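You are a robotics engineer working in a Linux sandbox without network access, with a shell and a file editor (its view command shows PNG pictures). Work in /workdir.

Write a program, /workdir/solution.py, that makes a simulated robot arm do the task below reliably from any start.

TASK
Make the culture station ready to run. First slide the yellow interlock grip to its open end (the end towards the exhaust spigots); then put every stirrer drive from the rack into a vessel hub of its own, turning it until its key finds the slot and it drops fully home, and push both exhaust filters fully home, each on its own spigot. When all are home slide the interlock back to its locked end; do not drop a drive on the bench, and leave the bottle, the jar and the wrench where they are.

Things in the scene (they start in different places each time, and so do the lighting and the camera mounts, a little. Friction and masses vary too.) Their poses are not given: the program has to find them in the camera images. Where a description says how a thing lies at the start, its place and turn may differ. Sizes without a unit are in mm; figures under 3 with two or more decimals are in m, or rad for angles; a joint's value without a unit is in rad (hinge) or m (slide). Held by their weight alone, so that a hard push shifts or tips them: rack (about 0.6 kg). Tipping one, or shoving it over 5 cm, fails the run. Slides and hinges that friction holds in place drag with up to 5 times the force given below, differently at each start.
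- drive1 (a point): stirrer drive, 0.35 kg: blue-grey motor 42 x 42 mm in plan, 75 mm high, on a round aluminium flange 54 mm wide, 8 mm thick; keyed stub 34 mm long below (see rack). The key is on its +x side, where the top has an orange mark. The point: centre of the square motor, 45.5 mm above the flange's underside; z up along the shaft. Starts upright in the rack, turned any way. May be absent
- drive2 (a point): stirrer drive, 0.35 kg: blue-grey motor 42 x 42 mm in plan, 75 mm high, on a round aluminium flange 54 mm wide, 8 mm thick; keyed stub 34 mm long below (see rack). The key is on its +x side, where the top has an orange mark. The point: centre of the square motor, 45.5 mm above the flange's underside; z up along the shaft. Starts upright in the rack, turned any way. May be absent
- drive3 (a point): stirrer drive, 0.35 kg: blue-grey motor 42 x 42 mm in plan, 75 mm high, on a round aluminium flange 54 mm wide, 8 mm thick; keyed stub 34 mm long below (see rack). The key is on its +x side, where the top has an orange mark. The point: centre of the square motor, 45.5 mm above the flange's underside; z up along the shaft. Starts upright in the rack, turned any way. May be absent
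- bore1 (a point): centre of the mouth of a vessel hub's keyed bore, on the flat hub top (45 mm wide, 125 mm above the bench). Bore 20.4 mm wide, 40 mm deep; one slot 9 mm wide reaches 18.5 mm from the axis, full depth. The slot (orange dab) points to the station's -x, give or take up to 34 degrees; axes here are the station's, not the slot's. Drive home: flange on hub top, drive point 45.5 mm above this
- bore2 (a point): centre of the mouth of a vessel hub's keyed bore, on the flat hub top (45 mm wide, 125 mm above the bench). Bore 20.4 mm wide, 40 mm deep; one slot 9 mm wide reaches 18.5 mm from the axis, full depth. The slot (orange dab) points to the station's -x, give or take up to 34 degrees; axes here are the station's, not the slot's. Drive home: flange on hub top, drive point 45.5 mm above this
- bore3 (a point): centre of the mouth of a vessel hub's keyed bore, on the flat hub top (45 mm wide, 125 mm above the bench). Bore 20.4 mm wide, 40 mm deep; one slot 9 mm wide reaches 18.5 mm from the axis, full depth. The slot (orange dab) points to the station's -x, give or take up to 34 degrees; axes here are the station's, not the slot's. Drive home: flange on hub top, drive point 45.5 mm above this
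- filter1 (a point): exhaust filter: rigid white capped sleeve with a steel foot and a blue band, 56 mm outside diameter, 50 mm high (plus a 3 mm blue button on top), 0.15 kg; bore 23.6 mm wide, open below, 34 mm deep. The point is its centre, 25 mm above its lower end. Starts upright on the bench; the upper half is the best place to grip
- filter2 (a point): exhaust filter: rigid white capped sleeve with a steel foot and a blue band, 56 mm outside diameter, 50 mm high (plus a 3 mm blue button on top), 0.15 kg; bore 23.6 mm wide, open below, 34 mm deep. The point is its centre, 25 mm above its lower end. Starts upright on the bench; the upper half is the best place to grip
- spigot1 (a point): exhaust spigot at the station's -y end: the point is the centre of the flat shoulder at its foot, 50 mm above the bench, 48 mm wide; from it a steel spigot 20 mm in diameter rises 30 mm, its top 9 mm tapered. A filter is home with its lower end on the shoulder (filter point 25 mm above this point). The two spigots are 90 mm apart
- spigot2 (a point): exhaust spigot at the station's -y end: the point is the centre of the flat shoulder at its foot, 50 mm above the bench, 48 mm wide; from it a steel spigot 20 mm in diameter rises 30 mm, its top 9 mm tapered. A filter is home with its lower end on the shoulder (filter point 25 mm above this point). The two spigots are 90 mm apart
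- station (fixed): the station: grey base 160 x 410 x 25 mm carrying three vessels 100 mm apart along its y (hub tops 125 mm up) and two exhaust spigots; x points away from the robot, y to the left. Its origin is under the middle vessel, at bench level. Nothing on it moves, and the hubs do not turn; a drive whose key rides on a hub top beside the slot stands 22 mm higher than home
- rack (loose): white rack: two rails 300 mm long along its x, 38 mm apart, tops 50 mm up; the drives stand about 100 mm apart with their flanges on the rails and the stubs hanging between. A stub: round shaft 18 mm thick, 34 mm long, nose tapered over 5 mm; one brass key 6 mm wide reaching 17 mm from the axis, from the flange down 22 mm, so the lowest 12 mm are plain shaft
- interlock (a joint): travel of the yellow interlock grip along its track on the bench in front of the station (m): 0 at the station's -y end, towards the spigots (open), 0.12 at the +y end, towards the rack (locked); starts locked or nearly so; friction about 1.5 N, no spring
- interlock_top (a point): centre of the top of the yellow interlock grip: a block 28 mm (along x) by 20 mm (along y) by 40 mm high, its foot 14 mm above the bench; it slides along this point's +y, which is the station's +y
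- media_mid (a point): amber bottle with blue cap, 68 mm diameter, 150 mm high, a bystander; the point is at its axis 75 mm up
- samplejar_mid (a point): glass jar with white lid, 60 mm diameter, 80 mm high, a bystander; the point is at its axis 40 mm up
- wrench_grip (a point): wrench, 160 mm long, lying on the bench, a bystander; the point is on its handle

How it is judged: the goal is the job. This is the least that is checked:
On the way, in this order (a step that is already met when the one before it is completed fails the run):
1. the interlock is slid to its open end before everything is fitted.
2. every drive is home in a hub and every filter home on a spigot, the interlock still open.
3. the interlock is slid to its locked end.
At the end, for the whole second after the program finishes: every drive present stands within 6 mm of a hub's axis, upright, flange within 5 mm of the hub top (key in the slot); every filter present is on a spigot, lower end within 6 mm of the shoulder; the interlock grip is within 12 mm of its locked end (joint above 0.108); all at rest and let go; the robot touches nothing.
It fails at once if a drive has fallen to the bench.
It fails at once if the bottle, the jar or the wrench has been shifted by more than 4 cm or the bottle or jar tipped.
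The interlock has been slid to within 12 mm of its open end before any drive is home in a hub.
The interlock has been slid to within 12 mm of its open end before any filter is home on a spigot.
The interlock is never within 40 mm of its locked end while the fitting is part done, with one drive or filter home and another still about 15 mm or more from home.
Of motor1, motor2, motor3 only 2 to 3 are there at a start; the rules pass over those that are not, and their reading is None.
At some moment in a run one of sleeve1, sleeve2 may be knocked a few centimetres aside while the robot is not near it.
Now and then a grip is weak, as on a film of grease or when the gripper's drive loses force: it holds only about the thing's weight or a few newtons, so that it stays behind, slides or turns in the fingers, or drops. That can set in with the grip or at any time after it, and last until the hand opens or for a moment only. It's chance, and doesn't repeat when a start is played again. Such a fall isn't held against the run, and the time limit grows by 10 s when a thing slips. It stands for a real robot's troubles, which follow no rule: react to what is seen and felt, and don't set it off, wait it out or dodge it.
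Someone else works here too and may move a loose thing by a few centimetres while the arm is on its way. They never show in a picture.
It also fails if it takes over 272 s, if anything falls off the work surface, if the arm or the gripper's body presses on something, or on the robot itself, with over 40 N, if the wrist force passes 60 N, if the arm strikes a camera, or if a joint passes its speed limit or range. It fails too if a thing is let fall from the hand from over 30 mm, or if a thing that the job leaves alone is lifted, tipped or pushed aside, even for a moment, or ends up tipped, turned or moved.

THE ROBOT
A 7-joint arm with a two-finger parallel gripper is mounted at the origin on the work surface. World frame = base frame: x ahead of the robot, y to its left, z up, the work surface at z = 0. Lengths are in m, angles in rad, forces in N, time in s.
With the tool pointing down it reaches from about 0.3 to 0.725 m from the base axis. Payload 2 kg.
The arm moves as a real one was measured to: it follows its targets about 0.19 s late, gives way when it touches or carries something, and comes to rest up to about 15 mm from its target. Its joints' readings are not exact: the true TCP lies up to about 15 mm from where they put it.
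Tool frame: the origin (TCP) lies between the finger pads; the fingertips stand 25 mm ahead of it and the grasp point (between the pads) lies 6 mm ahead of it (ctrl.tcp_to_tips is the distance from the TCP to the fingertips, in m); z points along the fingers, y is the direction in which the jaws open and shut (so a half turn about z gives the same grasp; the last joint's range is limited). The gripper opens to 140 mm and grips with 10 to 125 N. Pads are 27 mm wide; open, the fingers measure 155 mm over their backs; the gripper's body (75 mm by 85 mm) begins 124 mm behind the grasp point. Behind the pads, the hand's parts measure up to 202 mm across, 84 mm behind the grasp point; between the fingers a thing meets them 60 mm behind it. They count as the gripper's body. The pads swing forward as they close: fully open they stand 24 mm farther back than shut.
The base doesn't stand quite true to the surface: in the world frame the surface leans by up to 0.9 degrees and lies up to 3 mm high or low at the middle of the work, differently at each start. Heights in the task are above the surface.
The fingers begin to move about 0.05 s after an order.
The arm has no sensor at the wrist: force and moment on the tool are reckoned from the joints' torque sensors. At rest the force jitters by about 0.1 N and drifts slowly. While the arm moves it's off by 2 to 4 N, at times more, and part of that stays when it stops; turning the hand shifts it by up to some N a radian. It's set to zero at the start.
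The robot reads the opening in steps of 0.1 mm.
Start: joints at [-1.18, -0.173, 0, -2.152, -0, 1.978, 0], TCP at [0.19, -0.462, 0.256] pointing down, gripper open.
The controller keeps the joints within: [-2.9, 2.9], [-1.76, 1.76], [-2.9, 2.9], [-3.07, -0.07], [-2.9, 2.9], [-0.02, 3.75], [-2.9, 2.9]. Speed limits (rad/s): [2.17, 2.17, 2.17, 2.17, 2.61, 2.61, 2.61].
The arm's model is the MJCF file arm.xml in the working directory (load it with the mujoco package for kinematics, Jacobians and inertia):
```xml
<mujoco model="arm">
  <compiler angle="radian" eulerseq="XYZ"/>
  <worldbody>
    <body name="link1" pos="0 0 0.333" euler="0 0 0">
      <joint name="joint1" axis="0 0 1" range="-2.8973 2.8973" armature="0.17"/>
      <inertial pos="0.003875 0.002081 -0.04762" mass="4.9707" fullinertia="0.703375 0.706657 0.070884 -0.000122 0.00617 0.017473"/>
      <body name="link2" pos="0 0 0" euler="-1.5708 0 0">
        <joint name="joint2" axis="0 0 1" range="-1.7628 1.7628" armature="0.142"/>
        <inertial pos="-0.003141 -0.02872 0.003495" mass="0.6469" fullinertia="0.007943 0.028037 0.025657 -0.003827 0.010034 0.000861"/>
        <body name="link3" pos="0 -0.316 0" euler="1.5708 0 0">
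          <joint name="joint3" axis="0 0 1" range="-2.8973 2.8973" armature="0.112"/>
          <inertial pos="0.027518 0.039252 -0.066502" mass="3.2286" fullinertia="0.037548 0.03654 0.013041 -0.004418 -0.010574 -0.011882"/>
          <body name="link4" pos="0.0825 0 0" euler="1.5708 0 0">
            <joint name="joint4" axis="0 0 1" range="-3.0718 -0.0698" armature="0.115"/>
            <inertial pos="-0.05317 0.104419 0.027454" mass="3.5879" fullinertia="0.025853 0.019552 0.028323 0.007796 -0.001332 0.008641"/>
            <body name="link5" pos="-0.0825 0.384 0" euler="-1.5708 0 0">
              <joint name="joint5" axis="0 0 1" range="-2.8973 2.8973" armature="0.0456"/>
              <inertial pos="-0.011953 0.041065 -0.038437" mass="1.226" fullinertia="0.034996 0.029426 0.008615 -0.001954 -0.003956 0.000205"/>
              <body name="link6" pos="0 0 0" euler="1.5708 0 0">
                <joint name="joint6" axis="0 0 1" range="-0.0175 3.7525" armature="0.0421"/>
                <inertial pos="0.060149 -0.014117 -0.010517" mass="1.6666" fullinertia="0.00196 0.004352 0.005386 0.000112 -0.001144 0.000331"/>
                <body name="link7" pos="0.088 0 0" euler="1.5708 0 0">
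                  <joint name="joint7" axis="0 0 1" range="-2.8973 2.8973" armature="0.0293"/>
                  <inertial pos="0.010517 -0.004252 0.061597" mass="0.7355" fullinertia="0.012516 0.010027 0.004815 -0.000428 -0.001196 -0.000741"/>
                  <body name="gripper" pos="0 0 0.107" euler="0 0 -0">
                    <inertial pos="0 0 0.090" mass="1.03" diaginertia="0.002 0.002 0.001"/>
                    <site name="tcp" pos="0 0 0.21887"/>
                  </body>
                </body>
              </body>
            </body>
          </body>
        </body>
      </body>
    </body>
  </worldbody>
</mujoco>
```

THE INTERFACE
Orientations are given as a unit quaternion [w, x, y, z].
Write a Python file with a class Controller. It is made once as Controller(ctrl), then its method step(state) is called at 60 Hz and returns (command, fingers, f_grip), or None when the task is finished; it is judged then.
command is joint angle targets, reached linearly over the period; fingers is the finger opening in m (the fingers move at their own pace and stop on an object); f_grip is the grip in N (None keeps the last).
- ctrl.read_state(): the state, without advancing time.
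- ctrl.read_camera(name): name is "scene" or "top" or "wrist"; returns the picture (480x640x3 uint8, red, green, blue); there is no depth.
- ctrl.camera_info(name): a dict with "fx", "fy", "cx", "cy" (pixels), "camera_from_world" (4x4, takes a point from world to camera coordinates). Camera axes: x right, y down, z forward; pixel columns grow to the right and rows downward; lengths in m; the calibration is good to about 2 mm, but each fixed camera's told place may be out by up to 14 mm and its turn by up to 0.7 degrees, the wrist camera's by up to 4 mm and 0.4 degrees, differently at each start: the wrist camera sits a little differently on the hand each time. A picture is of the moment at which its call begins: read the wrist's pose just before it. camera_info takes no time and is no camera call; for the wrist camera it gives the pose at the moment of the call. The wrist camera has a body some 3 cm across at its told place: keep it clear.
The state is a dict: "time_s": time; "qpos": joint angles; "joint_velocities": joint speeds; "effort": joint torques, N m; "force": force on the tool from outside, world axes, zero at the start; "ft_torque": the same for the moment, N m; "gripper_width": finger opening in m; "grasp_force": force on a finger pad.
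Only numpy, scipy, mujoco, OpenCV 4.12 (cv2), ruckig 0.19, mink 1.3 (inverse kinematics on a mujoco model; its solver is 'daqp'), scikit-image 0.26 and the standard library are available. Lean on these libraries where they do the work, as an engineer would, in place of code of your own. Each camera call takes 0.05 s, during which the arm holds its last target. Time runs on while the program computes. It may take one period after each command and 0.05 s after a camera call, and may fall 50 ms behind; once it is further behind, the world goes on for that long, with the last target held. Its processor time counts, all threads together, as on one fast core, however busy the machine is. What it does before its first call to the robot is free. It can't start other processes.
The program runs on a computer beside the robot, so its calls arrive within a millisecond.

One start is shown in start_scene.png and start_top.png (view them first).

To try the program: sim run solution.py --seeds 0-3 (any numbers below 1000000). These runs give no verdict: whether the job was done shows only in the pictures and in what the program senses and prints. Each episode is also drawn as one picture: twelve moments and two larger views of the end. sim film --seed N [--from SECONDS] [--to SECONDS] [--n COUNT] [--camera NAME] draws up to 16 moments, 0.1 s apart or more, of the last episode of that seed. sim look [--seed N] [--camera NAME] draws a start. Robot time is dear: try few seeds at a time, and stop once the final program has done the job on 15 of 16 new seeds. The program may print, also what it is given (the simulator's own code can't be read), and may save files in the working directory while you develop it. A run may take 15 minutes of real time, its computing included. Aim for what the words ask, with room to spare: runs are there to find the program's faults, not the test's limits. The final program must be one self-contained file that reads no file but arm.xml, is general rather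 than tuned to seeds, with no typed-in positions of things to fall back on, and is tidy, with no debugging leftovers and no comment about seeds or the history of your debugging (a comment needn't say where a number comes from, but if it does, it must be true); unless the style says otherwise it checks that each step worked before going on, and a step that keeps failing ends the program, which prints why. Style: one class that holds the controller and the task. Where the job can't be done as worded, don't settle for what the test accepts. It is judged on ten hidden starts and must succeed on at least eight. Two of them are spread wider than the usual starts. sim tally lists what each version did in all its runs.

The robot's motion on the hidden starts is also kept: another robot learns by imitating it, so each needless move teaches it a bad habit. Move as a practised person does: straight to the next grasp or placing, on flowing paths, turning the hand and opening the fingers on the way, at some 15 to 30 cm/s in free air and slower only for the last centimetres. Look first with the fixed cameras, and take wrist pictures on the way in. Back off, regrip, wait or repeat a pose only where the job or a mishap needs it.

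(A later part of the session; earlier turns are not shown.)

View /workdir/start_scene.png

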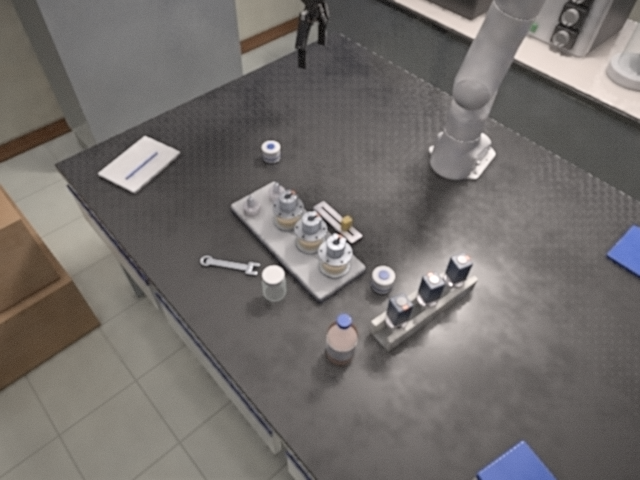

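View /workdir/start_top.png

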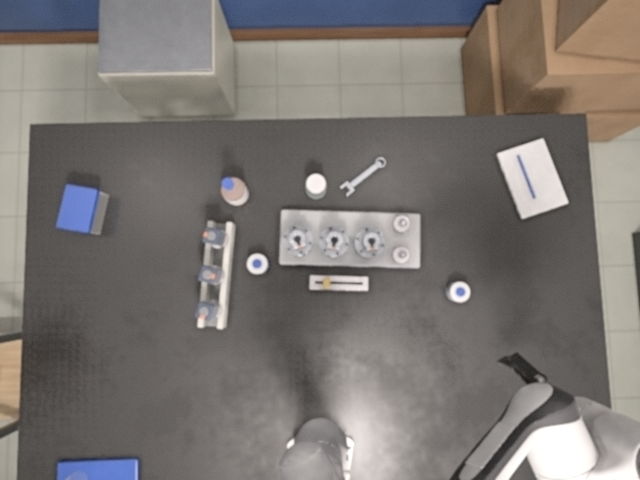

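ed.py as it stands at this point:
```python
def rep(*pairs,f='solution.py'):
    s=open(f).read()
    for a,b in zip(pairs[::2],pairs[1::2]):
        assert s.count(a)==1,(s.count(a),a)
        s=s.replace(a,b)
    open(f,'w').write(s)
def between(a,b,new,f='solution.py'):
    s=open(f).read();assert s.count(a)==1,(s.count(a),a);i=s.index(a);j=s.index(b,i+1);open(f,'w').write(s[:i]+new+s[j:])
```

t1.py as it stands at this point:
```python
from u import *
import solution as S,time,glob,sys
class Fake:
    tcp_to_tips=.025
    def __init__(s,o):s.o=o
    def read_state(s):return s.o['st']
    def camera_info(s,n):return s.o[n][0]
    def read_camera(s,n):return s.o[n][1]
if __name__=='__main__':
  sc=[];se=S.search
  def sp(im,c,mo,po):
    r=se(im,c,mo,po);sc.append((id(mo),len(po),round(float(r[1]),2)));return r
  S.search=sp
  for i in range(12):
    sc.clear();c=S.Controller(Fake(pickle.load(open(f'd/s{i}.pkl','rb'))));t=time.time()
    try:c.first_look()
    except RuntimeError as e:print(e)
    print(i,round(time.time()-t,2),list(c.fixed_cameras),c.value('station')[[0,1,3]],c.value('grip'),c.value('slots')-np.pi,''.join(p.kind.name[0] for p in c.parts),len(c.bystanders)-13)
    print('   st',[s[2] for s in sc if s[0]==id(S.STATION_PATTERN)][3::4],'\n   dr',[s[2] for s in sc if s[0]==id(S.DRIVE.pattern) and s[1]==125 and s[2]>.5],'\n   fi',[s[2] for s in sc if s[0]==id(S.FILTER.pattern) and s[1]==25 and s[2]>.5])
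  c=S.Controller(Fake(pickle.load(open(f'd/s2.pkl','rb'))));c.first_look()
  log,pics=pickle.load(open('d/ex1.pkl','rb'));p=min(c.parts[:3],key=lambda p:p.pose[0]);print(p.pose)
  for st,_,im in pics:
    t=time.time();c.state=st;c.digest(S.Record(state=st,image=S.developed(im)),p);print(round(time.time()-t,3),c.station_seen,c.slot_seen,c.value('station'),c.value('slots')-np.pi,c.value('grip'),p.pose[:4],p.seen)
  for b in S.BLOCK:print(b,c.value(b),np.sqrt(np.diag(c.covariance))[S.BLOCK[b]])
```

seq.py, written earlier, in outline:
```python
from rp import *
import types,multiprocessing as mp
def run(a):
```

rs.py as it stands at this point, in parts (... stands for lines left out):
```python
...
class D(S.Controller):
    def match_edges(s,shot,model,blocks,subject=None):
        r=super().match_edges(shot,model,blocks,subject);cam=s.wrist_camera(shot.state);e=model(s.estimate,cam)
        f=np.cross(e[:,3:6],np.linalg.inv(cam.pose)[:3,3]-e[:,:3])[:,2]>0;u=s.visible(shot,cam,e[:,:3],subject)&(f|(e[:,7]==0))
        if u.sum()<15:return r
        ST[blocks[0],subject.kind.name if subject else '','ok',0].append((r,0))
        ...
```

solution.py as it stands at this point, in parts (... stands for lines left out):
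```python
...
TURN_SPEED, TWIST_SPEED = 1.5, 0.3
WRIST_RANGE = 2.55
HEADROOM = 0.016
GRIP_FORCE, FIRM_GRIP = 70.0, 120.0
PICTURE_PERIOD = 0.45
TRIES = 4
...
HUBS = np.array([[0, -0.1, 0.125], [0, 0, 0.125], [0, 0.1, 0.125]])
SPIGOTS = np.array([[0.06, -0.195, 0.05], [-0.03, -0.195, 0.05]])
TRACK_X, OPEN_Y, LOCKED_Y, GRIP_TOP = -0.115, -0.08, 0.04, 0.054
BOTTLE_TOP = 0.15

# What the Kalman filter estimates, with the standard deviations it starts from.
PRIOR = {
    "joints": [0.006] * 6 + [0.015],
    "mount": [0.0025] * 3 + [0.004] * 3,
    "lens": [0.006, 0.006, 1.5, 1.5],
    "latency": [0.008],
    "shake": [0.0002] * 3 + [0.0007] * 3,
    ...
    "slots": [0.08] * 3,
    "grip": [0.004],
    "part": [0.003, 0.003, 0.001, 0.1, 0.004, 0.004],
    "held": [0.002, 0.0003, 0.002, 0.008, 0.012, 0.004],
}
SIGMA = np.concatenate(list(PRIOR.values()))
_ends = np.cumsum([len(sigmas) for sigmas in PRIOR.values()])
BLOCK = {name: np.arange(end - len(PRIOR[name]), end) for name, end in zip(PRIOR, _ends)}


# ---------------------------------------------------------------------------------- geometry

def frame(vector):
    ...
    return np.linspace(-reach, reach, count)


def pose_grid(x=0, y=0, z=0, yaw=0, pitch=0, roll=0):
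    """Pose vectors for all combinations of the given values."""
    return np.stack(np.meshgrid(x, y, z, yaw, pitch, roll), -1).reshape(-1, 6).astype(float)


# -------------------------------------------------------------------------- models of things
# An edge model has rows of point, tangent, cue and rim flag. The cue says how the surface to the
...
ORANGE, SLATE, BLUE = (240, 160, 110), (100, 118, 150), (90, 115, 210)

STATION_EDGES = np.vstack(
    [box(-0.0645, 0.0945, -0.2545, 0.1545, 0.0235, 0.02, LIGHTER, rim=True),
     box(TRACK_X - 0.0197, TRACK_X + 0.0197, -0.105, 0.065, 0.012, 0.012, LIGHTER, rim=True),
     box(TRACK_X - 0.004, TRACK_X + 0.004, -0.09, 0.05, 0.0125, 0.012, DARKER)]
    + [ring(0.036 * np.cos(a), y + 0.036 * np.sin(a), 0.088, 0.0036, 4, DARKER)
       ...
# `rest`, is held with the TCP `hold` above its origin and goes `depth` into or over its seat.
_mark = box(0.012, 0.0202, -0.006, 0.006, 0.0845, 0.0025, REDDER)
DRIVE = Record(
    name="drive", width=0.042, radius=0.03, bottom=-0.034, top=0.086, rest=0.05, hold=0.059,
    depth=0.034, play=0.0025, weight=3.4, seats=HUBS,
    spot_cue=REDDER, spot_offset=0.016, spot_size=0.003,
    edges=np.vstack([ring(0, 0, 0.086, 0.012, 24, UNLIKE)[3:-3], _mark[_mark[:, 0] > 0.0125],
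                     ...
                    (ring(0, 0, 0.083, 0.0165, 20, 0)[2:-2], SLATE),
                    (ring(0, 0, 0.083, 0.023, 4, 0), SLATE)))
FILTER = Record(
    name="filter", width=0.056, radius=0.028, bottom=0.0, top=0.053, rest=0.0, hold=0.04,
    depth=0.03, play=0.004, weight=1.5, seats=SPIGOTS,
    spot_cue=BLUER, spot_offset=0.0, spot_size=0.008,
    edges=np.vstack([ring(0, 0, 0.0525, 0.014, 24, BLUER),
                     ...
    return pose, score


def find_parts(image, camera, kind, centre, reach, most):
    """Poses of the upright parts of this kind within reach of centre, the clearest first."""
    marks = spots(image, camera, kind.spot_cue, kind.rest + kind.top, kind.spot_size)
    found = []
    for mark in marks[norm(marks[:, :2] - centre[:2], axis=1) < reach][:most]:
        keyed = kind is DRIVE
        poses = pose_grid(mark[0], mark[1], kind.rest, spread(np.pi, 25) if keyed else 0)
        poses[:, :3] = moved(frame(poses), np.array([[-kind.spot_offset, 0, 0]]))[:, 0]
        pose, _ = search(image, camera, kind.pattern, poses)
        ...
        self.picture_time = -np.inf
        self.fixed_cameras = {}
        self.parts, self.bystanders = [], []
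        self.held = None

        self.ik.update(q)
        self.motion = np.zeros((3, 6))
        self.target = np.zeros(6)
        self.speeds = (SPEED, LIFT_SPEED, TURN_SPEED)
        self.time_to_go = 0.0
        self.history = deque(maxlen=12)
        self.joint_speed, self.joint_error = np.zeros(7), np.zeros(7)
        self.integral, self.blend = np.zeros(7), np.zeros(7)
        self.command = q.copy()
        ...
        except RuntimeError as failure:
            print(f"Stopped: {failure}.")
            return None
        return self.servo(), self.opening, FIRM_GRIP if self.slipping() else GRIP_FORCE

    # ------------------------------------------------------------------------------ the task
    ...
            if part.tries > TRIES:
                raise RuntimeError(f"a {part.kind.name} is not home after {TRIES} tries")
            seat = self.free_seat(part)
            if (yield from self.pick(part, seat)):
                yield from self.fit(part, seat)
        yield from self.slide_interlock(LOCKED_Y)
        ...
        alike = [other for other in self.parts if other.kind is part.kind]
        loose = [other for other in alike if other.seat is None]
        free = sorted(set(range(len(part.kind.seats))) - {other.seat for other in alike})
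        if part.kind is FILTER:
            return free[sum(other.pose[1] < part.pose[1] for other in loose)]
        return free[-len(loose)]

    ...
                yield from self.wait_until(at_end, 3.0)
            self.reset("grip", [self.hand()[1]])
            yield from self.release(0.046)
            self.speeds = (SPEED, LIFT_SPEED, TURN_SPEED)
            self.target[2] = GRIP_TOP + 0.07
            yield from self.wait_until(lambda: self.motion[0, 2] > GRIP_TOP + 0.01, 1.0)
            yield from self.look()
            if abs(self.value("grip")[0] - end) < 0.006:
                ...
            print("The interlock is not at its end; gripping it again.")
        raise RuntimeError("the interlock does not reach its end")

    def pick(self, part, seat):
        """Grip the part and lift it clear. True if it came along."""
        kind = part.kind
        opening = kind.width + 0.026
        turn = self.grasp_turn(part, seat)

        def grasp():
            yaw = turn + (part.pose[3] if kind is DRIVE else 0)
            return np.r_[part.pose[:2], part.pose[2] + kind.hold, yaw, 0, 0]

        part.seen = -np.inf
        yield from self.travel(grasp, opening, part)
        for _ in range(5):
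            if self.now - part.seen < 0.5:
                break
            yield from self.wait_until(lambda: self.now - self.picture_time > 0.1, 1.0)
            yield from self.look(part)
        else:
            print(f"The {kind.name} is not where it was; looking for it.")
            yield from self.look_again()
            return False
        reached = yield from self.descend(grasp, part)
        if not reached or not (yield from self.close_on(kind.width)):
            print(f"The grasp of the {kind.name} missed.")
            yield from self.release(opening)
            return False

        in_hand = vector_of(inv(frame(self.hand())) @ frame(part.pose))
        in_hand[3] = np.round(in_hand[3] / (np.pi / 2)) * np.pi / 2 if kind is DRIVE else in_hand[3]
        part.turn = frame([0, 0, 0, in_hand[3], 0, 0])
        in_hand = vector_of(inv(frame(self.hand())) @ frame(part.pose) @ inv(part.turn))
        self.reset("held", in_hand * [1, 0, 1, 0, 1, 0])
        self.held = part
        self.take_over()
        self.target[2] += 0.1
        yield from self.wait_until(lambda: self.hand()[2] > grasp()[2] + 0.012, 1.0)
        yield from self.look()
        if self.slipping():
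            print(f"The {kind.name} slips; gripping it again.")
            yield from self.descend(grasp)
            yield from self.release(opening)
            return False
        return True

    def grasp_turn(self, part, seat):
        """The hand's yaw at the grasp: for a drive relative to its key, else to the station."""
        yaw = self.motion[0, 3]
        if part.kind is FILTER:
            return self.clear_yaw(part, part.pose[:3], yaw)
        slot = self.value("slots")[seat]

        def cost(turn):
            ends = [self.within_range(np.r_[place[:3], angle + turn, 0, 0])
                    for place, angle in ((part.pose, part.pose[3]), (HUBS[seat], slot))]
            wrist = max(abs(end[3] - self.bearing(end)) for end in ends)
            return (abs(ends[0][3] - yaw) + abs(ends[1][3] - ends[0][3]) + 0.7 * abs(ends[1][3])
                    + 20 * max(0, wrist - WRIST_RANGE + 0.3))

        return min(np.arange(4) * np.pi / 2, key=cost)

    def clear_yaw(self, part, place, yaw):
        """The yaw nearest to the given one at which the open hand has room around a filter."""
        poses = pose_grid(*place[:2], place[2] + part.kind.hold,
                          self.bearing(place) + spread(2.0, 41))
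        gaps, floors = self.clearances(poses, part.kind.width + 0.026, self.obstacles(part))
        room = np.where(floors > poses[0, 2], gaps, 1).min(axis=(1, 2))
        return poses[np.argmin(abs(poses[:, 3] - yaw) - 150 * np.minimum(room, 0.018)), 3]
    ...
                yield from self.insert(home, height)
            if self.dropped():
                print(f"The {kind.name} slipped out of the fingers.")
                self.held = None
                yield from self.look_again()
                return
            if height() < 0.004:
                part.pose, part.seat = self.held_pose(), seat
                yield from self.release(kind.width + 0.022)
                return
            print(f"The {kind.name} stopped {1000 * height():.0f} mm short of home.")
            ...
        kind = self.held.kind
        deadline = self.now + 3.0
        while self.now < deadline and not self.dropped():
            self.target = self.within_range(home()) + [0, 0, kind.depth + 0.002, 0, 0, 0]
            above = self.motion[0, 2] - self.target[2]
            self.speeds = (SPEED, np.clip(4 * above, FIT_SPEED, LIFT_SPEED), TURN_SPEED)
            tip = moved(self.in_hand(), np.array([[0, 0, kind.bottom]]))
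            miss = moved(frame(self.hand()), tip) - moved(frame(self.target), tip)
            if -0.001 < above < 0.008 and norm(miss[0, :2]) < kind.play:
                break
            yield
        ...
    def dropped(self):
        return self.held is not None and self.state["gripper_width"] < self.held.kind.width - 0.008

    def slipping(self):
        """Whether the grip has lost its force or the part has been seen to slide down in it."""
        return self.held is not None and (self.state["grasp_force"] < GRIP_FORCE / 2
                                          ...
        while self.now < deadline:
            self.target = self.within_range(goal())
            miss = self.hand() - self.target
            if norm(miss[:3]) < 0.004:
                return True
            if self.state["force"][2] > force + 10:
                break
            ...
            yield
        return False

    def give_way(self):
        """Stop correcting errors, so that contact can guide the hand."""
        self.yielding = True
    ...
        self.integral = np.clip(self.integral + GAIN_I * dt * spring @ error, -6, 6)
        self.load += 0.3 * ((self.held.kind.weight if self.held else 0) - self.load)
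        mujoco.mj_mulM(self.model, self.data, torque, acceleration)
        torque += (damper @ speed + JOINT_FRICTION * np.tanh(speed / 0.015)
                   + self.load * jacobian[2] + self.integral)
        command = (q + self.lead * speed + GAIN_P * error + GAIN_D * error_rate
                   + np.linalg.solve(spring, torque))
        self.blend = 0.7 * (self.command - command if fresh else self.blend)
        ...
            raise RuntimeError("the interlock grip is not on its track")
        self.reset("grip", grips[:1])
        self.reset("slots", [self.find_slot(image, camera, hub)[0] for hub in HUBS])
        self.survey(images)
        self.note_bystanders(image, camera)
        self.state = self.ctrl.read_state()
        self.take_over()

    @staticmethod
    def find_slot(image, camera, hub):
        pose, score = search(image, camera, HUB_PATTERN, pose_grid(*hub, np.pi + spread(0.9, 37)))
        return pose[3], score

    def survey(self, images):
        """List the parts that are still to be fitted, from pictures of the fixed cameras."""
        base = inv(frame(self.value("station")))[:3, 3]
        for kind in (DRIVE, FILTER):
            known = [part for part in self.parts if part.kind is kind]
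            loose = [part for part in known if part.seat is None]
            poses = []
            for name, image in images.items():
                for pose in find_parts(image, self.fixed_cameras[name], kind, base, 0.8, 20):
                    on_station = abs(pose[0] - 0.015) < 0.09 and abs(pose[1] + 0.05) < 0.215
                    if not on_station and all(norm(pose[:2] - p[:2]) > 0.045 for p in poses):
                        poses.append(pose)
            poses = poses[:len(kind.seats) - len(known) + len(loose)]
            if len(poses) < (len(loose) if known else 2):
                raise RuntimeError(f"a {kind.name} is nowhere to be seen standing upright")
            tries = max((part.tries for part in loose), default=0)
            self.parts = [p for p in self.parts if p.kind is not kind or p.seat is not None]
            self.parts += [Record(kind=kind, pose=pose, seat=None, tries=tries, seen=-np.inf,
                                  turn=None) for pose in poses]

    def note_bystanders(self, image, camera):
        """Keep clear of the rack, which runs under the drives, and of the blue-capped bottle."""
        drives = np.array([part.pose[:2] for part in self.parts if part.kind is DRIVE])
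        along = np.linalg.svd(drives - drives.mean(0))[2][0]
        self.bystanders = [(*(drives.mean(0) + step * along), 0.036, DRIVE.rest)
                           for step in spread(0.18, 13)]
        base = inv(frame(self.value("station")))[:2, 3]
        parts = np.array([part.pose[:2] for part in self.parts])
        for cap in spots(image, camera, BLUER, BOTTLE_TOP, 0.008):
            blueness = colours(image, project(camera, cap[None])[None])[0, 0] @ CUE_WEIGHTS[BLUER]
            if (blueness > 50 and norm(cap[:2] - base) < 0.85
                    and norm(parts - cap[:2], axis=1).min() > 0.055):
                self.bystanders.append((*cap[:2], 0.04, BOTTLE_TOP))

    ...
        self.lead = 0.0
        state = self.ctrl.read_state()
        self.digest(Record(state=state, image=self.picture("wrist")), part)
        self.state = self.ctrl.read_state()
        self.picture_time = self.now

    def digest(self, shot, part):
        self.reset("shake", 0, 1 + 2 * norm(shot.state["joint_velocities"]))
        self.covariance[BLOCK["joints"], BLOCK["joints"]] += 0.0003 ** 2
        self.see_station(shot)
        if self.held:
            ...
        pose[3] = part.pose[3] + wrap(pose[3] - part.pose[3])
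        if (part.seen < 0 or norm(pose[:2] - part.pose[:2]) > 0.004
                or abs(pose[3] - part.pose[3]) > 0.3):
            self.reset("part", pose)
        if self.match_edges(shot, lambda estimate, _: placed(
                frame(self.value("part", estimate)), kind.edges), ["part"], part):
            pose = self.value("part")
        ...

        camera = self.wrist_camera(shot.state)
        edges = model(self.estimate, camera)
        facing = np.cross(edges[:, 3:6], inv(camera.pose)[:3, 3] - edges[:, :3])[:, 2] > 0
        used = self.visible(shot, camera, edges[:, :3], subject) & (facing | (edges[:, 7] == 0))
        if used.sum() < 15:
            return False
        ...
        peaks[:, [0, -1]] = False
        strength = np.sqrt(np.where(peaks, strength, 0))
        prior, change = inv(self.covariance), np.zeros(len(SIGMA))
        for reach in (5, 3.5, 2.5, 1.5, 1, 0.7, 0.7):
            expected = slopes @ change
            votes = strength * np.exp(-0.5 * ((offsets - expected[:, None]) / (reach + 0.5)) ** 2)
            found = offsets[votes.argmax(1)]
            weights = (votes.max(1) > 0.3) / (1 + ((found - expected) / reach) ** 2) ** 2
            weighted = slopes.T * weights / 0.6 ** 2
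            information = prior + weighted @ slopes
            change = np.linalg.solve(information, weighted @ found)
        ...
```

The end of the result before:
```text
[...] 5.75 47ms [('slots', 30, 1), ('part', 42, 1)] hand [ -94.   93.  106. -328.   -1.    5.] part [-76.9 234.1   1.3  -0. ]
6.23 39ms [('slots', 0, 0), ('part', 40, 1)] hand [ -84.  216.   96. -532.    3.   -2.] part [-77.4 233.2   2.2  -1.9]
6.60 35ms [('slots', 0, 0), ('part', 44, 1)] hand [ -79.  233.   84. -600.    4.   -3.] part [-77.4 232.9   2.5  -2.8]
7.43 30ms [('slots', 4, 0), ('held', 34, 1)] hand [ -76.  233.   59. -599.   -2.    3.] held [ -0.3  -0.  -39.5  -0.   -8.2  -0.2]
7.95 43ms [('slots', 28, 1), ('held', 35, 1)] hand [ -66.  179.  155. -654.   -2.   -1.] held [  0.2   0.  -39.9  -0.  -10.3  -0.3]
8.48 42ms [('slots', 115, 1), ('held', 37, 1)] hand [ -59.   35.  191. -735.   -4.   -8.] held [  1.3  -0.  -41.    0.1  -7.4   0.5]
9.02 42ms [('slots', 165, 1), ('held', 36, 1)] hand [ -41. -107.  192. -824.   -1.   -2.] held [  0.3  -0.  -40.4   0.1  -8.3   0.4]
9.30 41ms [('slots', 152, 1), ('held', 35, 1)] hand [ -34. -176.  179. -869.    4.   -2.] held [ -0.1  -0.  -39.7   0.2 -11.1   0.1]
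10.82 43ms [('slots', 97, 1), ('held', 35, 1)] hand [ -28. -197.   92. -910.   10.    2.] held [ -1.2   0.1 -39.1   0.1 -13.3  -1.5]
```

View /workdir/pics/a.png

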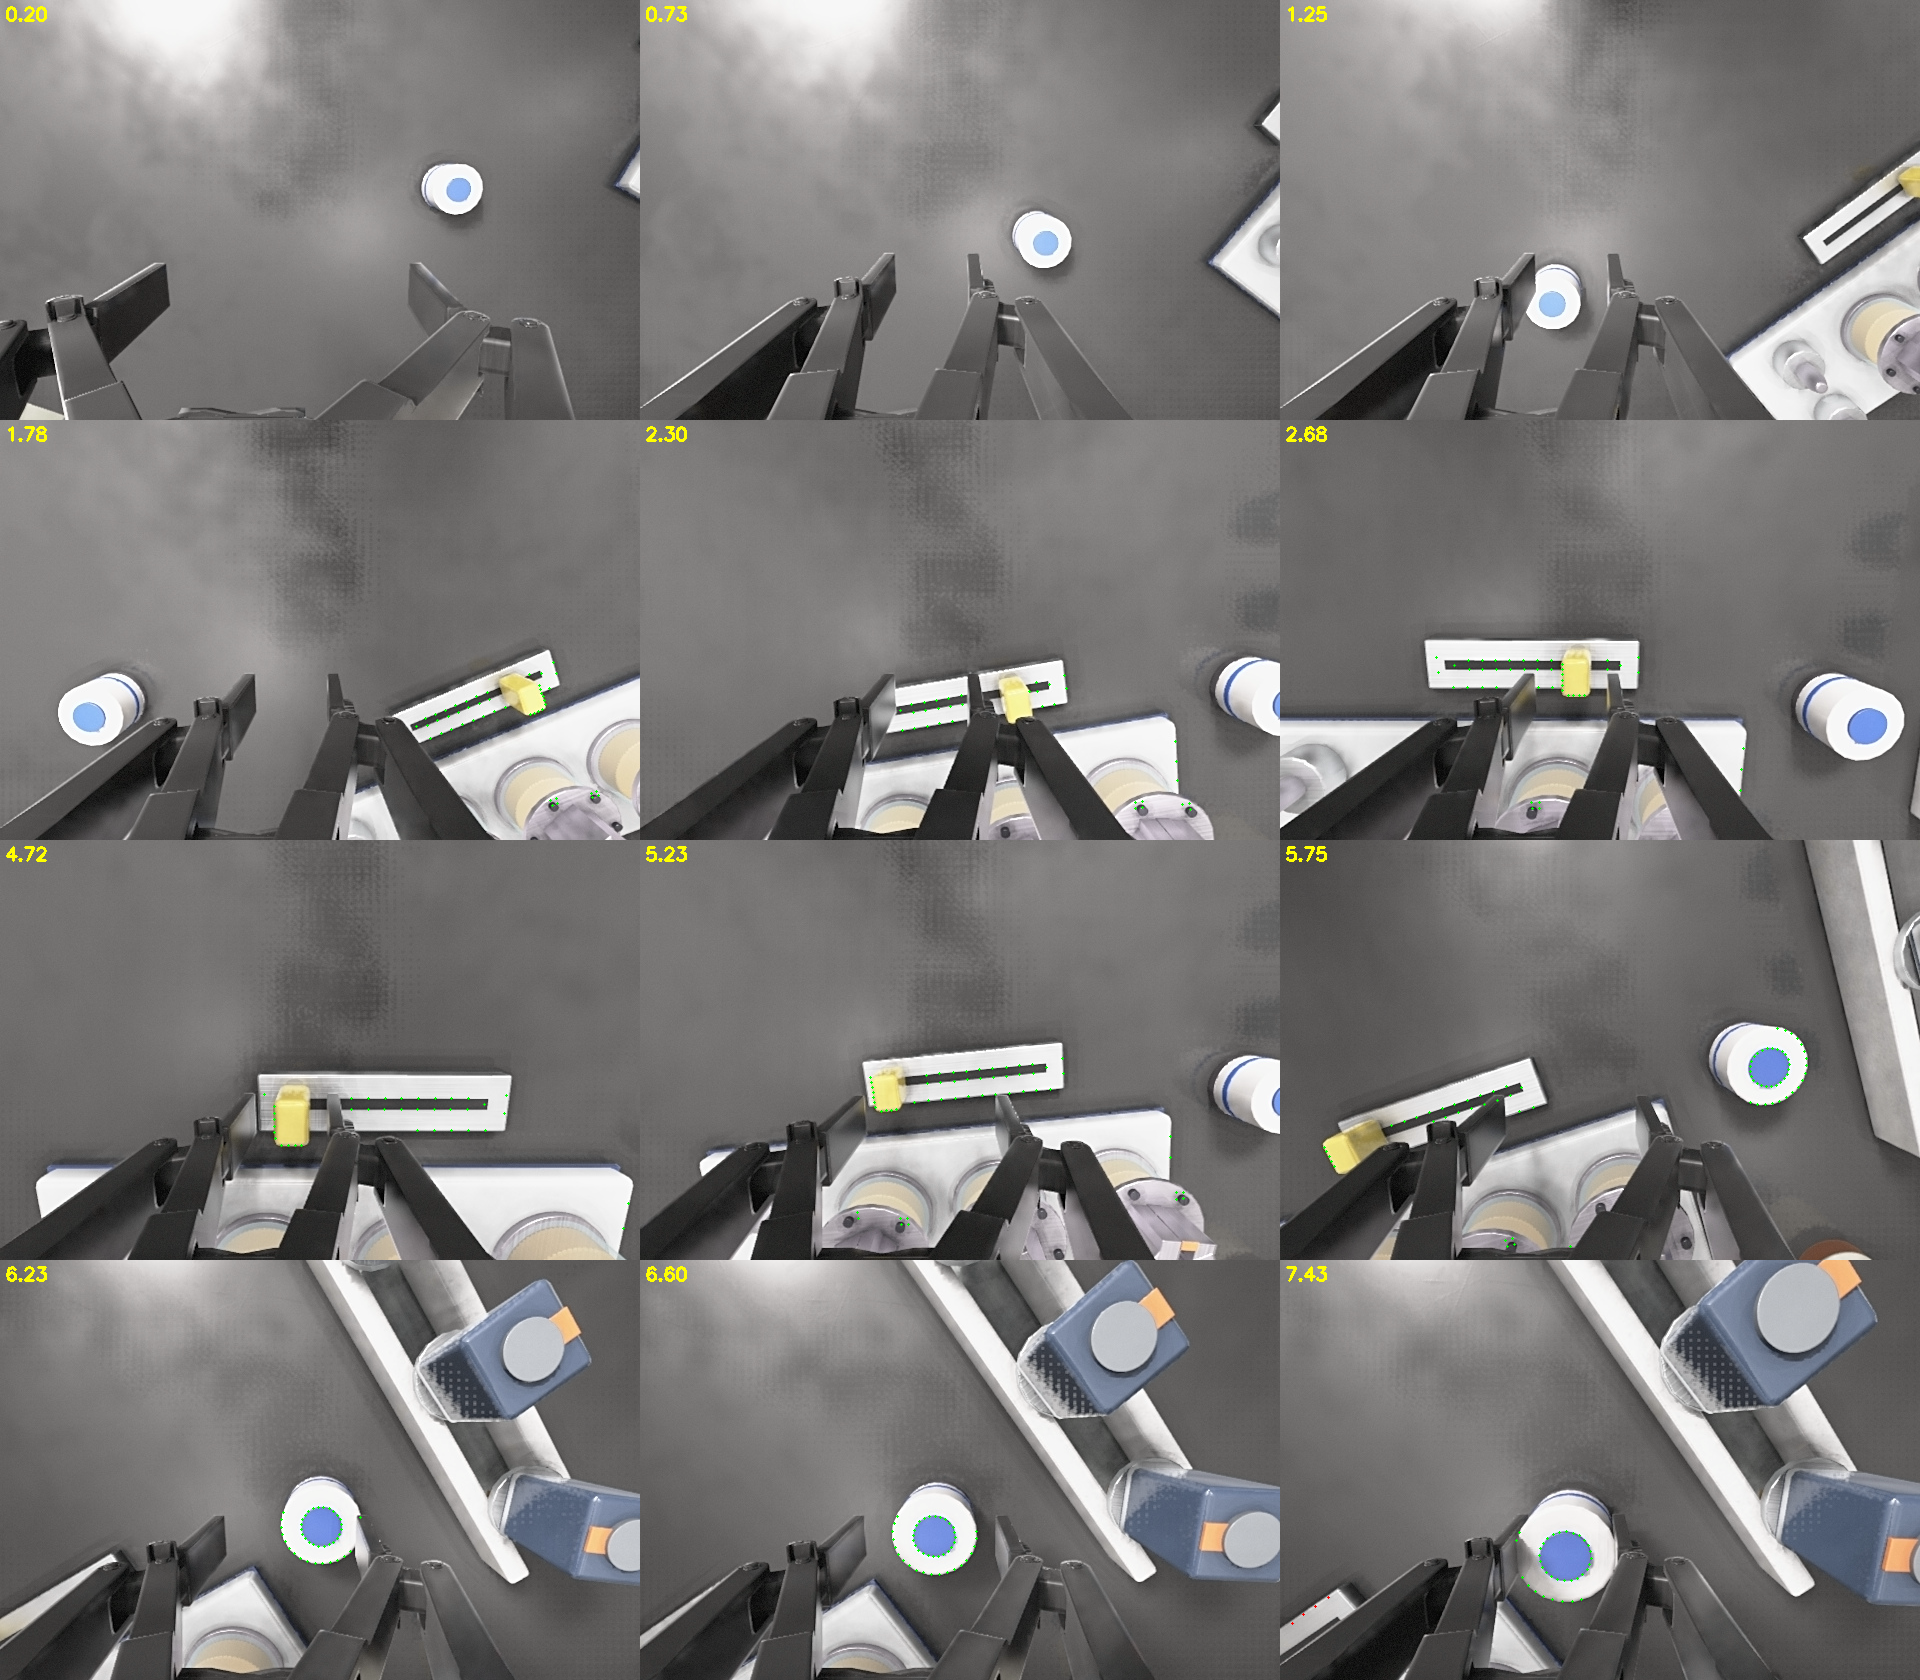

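```bash
cd /workdir; export OMP_NUM_THREADS=1 OPENBLAS_NUM_THREADS=1; cp solution.py v2_solution.bak; python - <<'E'
from ed import *
rep('0.008, 0.012, 0.004]','0.008, 0.003, 0.002]','[0.006, 0.006, 1.5, 1.5]','[0.005, 0.001, 0.7, 0.7]','slopes.T * weights / 0.6 ** 2','slopes.T * weights / PIXEL_NOISE ** 2','0.0003 ** 2','JOINT_DRIFT ** 2',
'SIGMA = np.concatenate','PIXEL_NOISE, JOINT_DRIFT = 0.9, 0.0004\nSIGMA = np.concatenate','for reach in (5, 3.5,','for reach in (7, 5, 3.5,',
'return self.servo(), self.opening, FIRM_GRIP if self.slipping() else GRIP_FORCE','''if self.weak_grip():
            self.picture_time = -np.inf
        return self.servo(), self.opening, GRIP_FORCE''','GRIP_FORCE, FIRM_GRIP = 70.0, 120.0','GRIP_FORCE = 70.0',
'''        torque += (damper @ speed + JOINT_FRICTION * np.tanh(speed / 0.015)
                   + self.load * jacobian[2] + self.integral)
''','''        turning = np.tanh(speed / 0.015)
        friction = JOINT_FRICTION * (turning + 0.5 * (1 - abs(turning)) * np.tanh(error / 0.002))
        torque += damper @ speed + friction + self.load * jacobian[2] + self.integral
''','kind.depth + 0.002, 0','kind.depth + 0.003, 0','play=0.0025','play=0.002','if -0.001 < above < 0.008 and','if -0.001 < above < 0.006 and')
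between('    def slipping','    # ------------','''    def weak_grip(self):
        return self.held is not None and self.state["grasp_force"] < 0.85 * GRIP_FORCE

    def slipping(self):
        """Whether the grip has lost force or the part has been seen to slide down in it."""
        return self.weak_grip() or (
            self.held is not None and -self.value("held")[2] > self.held.kind.hold + 0.008)

    def look_again(self):
        """Find the loose parts anew with the fixed cameras, moving aside if the arm hides one."""
        def found():
            complete = self.survey({name: self.picture(name) for name in self.fixed_cameras})
            self.state = self.ctrl.read_state()
            return complete

        self.target = self.motion[0] + 0.3 * self.motion[1]
        settled = self.now + 0.8
        yield from self.wait_until(lambda: self.arrived() and self.now > settled, 2.0)
        if found():
            return
        yield from self.travel(lambda: self.start_pose, self.opening)
        yield from self.wait_until(self.arrived, 2.0)
        if not found():
            raise RuntimeError("a part has fallen over or is out of sight")

''')
between('    def pick(','    def grasp_turn','''    def pick(self, part, seat):
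        """Go to the part and grip it. True if it is in the hand."""
        kind = part.kind
        turn = self.grasp_turn(part, seat)

        def grasp():
            yaw = turn + (part.pose[3] if kind is DRIVE else 0)
            return self.within_range(np.r_[part.pose[:2], part.pose[2] + kind.hold, yaw, 0, 0])

        def overhead():
            miss = grasp() - self.motion[0]
            return norm(miss[:2]) < 0.013 and abs(miss[3]) < 0.12 and self.opening > kind.width

        part.seen = -np.inf
        for _ in range(5):
            if not overhead():
                yield from self.travel(grasp, kind.opening, part)
            if self.now - part.seen < 0.5:
                break
            yield from self.wait_until(lambda: self.now - self.picture_time > 0.1, 1.0)
            yield from self.look(part)
        else:
            print(f"The {kind.name} is not where it was; looking for it.")
            yield from self.look_again()
            return False
        if not ((yield from self.descend(grasp, part)) and (yield from self.close_on(kind.width))):
            print(f"The grasp of the {kind.name} missed.")
            yield from self.release(kind.opening)
            yield from self.rise(part.pose[2] + kind.top + 0.045)
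            return False

        in_hand = inv(frame(self.hand())) @ frame(part.pose)
        yaw = vector_of(in_hand)[3]
        if kind is DRIVE:
            yaw = np.round(yaw / (np.pi / 2)) * np.pi / 2
        part.turn = frame([0, 0, 0, yaw, 0, 0])
        self.reset("held", vector_of(in_hand @ inv(part.turn)) * [1, 0, 1, 0, 1, 0])
        self.held = part
        self.take_over()
        return True

    def lift(self, part):
        """Raise the held part from its place. If it slips, set it down again and return False."""
        grasp = self.target.copy()
        if not self.slipping():
            self.speeds = (SPEED, LIFT_SPEED, TURN_SPEED)
            self.target[2] += 0.1
            yield from self.wait_until(
                lambda: self.hand()[2] > grasp[2] + 0.012 or self.slipping(), 1.0)
        if not self.slipping():
            yield from self.look()
        if not self.slipping():
            return True
        print(f"The {part.kind.name} slips; gripping it again.")
        yield from self.descend(lambda: grasp)
        yield from self.release(part.kind.opening)
        return False

''')
rep('if (yield from self.pick(part, seat)):','if (yield from self.pick(part, seat)) and (yield from self.lift(part)):',
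'part.kind.width + 0.026','part.kind.opening','self.release(kind.width + 0.022)','self.release(kind.opening)',
'name="drive", width=0.042, radius=0.03, bottom=-0.034, top=0.086, rest=0.05, hold=0.059,\n    depth','name="drive", width=0.042, opening=0.068, radius=0.03, bottom=-0.034, top=0.086, rest=0.05,\n    hold=0.059, depth',
'name="filter", width=0.056, radius=0.028, bottom=0.0, top=0.053, rest=0.0, hold=0.04,\n    depth','name="filter", width=0.056, opening=0.08, radius=0.028, bottom=0.0, top=0.053, rest=0.0,\n    hold=0.04, depth',
'TRIES = 4','TRIES = 6',
'''                self.held = None
                yield from self.look_again()''','''                self.held, self.opening = None, kind.opening
                yield from self.look_again()''',
'''            self.speeds = (SPEED, LIFT_SPEED, TURN_SPEED)
            self.target[2] = GRIP_TOP + 0.07
            yield from self.wait_until(lambda: self.motion[0, 2] > GRIP_TOP + 0.01, 1.0)
''','''            yield from self.rise(GRIP_TOP + 0.06, short=0.05)
''','''    def give_way(self):''','''    def rise(self, height, short=0.001):
        """Head straight up to the height; returns when no more than `short` is left."""
        self.speeds = (SPEED, LIFT_SPEED, TURN_SPEED)
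        self.target[2] = height
        yield from self.wait_until(lambda: self.motion[0, 2] > height - short, 2.0)

    def give_way(self):''',
'''            if norm(miss[:3]) < 0.004:
''','''            if norm(miss[:3]) < 0.004 and abs(self.motion[0, 2] - self.target[2]) < 0.004:
''',
# parts at other levels
'def find_parts(image, camera, kind, centre, reach, most):\n    """Poses of the upright parts of this kind within reach of centre, the clearest first."""',
'def find_parts(image, camera, kind, centre, reach, most):\n    """Poses of the parts standing level with the centre and within reach, the clearest first."""',
'kind.rest + kind.top, kind.spot_size','centre[2] + kind.top, kind.spot_size','mark[1], kind.rest,','mark[1], centre[2],',
'''            self.reset("part", pose)
''','''            self.reset("part", pose, np.array([1, 1, 12 if on_station(pose) else 1, 1, 1, 1]))
''','''def pose_grid(''','''def on_station(place):
    return abs(place[0] - 0.015) < 0.08 and abs(place[1] + 0.05) < 0.205


def pose_grid(''','BOTTLE_TOP = 0.15','PLATE_TOP, BOTTLE_TOP = 0.025, 0.15',
'''        self.survey(images)
''','''        if not self.survey(images):
            raise RuntimeError("the fixed cameras do not find two filters and at least two drives")
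''','''        self.state = self.ctrl.read_state()
        self.take_over()
''','''        self.state = self.ctrl.read_state()
        self.take_over()
        self.start_pose = self.hand()
''','''        self.time_to_go = 0.0
''','''        self.time_to_go = 0.0
        self.start_pose = None
''','''        if part.kind is FILTER:
            return free[sum''','''        for seat in free:
            if norm(part.kind.seats[seat, :2] - part.pose[:2]) < 0.025:
                return seat
        if part.kind is FILTER:
            return free[sum''')
between('    def survey','    def note_by','''    def survey(self, images):
        """List the parts still to be fitted from the fixed cameras. False if one is missing.

        A part that slipped may also stand on the station's plate or on a seat.
        """
        base = inv(frame(self.value("station")))[:2, 3]
        parts = [part for part in self.parts if part.seat is not None]
        for kind in (DRIVE, FILTER):
            fitted = [part.pose for part in parts if part.kind is kind]
            loose = [part for part in self.parts if part.kind is kind and part.seat is None]
            areas = [(np.r_[base, kind.rest], 0.8, False)]
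            if loose:
                areas += [(seat + [0, 0, 0.01], 0.035, True) for seat in kind.seats]
                areas += [(np.r_[base, PLATE_TOP], 0.8, True)] * (kind is FILTER)
            poses = []
            for name, image in images.items():
                for centre, reach, raised in areas:
                    for pose in find_parts(image, self.fixed_cameras[name], kind, centre, reach, 20):
                        if on_station(pose) == raised and all(
                                norm(pose[:2] - other[:2]) > 0.045 for other in poses + fitted):
                            poses.append(pose)
                if loose and len(poses) >= len(loose):
                    break
            if len(poses) < (len(loose) if self.parts else 2):
                return False
            tries = max((part.tries for part in loose), default=0)
            parts += [Record(kind=kind, pose=pose, seat=None, tries=tries, seen=-np.inf, turn=None)
                      for pose in poses[:len(kind.seats) - len(fitted)]]
        self.parts = parts
        return True

''')
rep('''                        if on_station(pose) == raised and all(
                                norm(pose[:2] - other[:2]) > 0.045 for other in poses + fitted):
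                            poses.append(pose)
''','''                        tops = np.array([pose, *poses, *fitted])[:, :3] + [0, 0, kind.top]
                        aliases = back_project(camera, project(camera, tops), tops[0, 2])
                        new = np.all(norm(aliases[1:] - aliases[0], axis=1) > 0.04)
                        if new and on_station(pose) == raised:
                            poses.append(pose)
''','''                for centre, reach, raised in areas:
                    for pose in find_parts(image, self.fixed_cameras[name], kind''','''                camera = self.fixed_cameras[name]
                for centre, reach, raised in areas:
                    for pose in find_parts(image, camera, kind''',
'''[box(-0.0645, 0.0945, -0.2545, 0.1545, 0.0235, 0.02, LIGHTER, rim=True),''','''[box(-0.0645, 0.0945, -0.2545, 0.1545, 0.0235, 0.02, LIGHTER, rim=True),
     box(-0.065, 0.095, -0.255, 0.155, 0.005, 0.02, LIGHTER, rim=-1),''','(facing | (edges[:, 7] == 0))','(facing * edges[:, 7] >= 0)','- edges[:, :3])[:, 2] > 0','- edges[:, :3])[:, 2]')
E
sed -i 's/\[:,2\]>0;u=/[:,2];u=/; s/(f|(e\[:,7\]==0))/(f*e[:,7]>=0)/' rp.py rs.py; python t1.py | grep -E "^[0-9]+ "; python rs.py 5 7 8 9 10 | grep -E "fail|'slots'"; python -c "
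from seq import *
test('foot',[]);test('nofoot',[('     box(-0.065, 0.095, -0.255, 0.155, 0.005, 0.02, LIGHTER, rim=-1),','')])
L,P,F,m=load(6);grid([crop(P[6][1],80,330),crop(P[6][1],580,330),crop(P[1][1],590,260)],3)"
```

View /workdir/pics/a.png

```text
0 0.22 ['top', 'scene'] [ 0.6111 -0.0907 -0.1047] [0.037] [-0.35 -0.6   0.35] ddff 3
1 0.21 ['top', 'scene'] [0.6031 0.0876 0.0944] [0.0192] [-0.1   0.05 -0.05] ddff 4
2 0.21 ['top', 'scene'] [ 0.5698 -0.0414 -0.0777] [0.0382] [ 0.25 -0.35 -0.55] dddff 4
3 0.23 ['top', 'scene'] [ 0.5943 -0.0295  0.015 ] [0.0207] [ 0.5  -0.05 -0.45] ddff 5
4 0.26 ['top', 'scene'] [ 0.5437  0.0476 -0.0927] [0.0364] [-0.2  0.  -0.3] dddff 4
5 0.23 ['top', 'scene'] [ 0.5627  0.0606 -0.0524] [0.0241] [ 0.3  -0.15 -0.4 ] ddff 3
6 0.16 ['top', 'scene'] [ 0.6095 -0.0072 -0.027 ] [0.0144] [ 0.35  0.4  -0.25] dddff 5
7 0.23 ['top', 'scene'] [ 0.5616 -0.1064 -0.0494] [0.0403] [ 0.05 -0.2   0.35] ddff 4
8 0.18 ['top', 'scene'] [ 0.5716 -0.1107  0.0494] [0.0191] [ 0.   -0.25 -0.1 ] dddff 4
9 0.22 ['top', 'scene'] [ 0.6217 -0.0199  0.0584] [0.0231] [ 0.25 -0.6   0.45] dddff 3
10 0.23 ['top', 'scene'] [ 0.5431 -0.0554 -0.0777] [0.0192] [ 0.65 -0.15  0.55] dddff 4
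11 0.25 ['top', 'scene'] [ 0.6035 -0.0313 -0.0927] [0.0319] [ 0.35  0.05 -0.4 ] dddff 3
fail 10.3833 ['slots', 'grip'] 76
fail 16.125 ['slots', 'grip'] 77
('slots', '', '0.0050', (-1, 0)) 134 ('outward mm', array([-0.19,  0.12,  0.37]), 'str', array([42., 68.]))
('slots', '', '0.0050', (0, -1)) 454 ('outward mm', array([-0.99, -0.63, -0.25]), 'str', array([36., 57.]))
('slots', '', '0.0120', (-1, 0)) 253 ('outward mm', array([-0.11,  0.09,  0.36]), 'str', array([ 76., 103.]))
('slots', '', '0.0120', (0, -1)) 1369 ('outward mm', array([-0.27, -0.1 ,  0.11]), 'str', array([ 77., 102.]))
('slots', '', '0.0120', (0, 1)) 1287 ('outward mm', array([-0.31, -0.11,  0.09]), 'str', array([ 72., 106.]))
('slots', '', '0.0120', (1, 0)) 135 ('outward mm', array([0.09, 0.43, 0.94]), 'str', array([53., 89.]))
('slots', '', '0.0125', (-1, 0)) 218 ('outward mm', array([-0.87, -0.26,  0.31]), 'str', array([ 78., 113.]))
('slots', '', '0.0125', (0, -1)) 1968 ('outward mm', array([-0.36, -0.14,  0.  ]), 'str', array([ 85., 116.]))
('slots', '', '0.0125', (0, 1)) 1947 ('outward mm', array([-0.64, -0.36, -0.1 ]), 'str', array([ 76., 106.]))
('slots', '', '0.0125', (1, 0)) 22 ('outward mm', array([0.13, 1.05, 1.81]), 'str', array([ 69., 111.]))
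('slots', '', '0.0235', (-1, 0)) 339 ('outward mm', array([-0.4 ,  0.  ,  0.25]), 'str', array([63., 98.]))
('slots', '', '0.0235', (0, -1)) 826 ('outward mm', array([-0.26, -0.  ,  0.2 ]), 'str', array([62., 94.]))
('slots', '', '0.0235', (0, 1)) 1003 ('outward mm', array([-0.45, -0.22, -0.  ]), 'str', array([68., 93.]))
('slots', '', '0.0235', (1, 0)) 327 ('outward mm', array([-0.21,  0.  ,  0.33]), 'str', array([51., 73.]))
('slots', '', '0.0530', (-1, 0)) 347 ('outward mm', array([-0.49, -0.09,  0.34]), 'str', array([20., 26.]))
('slots', '', '0.0530', (0, -1)) 404 ('outward mm', array([-0.69, -0.26,  0.18]), 'str', array([21., 27.]))
('slots', '', '0.0530', (0, 1)) 412 ('outward mm', array([-0.98, -0.53, -0.13]), 'str', array([19., 27.]))
('slots', '', '0.0530', (1, 0)) 778 ('outward mm', array([-1.05, -0.57, -0.12]), 'str', array([22., 28.]))
('slots', '', '0.0880', 0) 5378 ('outward mm', array([-0.2 ,  0.17,  0.58]), 'str', array([26., 48.]))
('slots', '', '0.1250', 0) 3460 ('outward mm', array([-0.  ,  0.24,  0.53]), 'str', array([41., 72.]))
('slots', '', '0.1253', 0) 1772 ('outward mm', array([-0.13,  0.1 ,  0.36]), 'str', array([28., 33.]))
('slots', '', 'ok', 0) 251 0.99
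foot lens [-0.0049 -0.0001 -0.1073  0.1998] [0.0021 0.0003 0.3404 0.28  ]
    F [ 0.6 -0.2  0.6  1.  -0.3  0.8] [0.56 0.86 0.84 0.52 1.07 0.86] [1.6 1.6 2.4 1.9 1.9 3.2]
    D [ 0.9  0.6 -0.2  1.1  0.6 -0.3] [0.49 0.62 0.73 0.45 0.66 0.66] [1.9 2.2 2.1 2.3 2.  1.8]
nofoot lens [-0.0049 -0.0001 -0.0489  0.1422] [0.0019 0.0002 0.3794 0.286 ]
    F [ 0.5 -0.2  0.7  1.  -0.3  0.8] [0.58 0.88 0.89 0.58 1.09 0.91] [1.7 1.8 2.7 2.1 1.9 3.3]
    D [ 0.9  0.6 -0.2  1.1  0.7 -0.2] [0.5  0.63 0.73 0.46 0.67 0.73] [2.1 2.1 2.2 2.4 2.  2. ]
```

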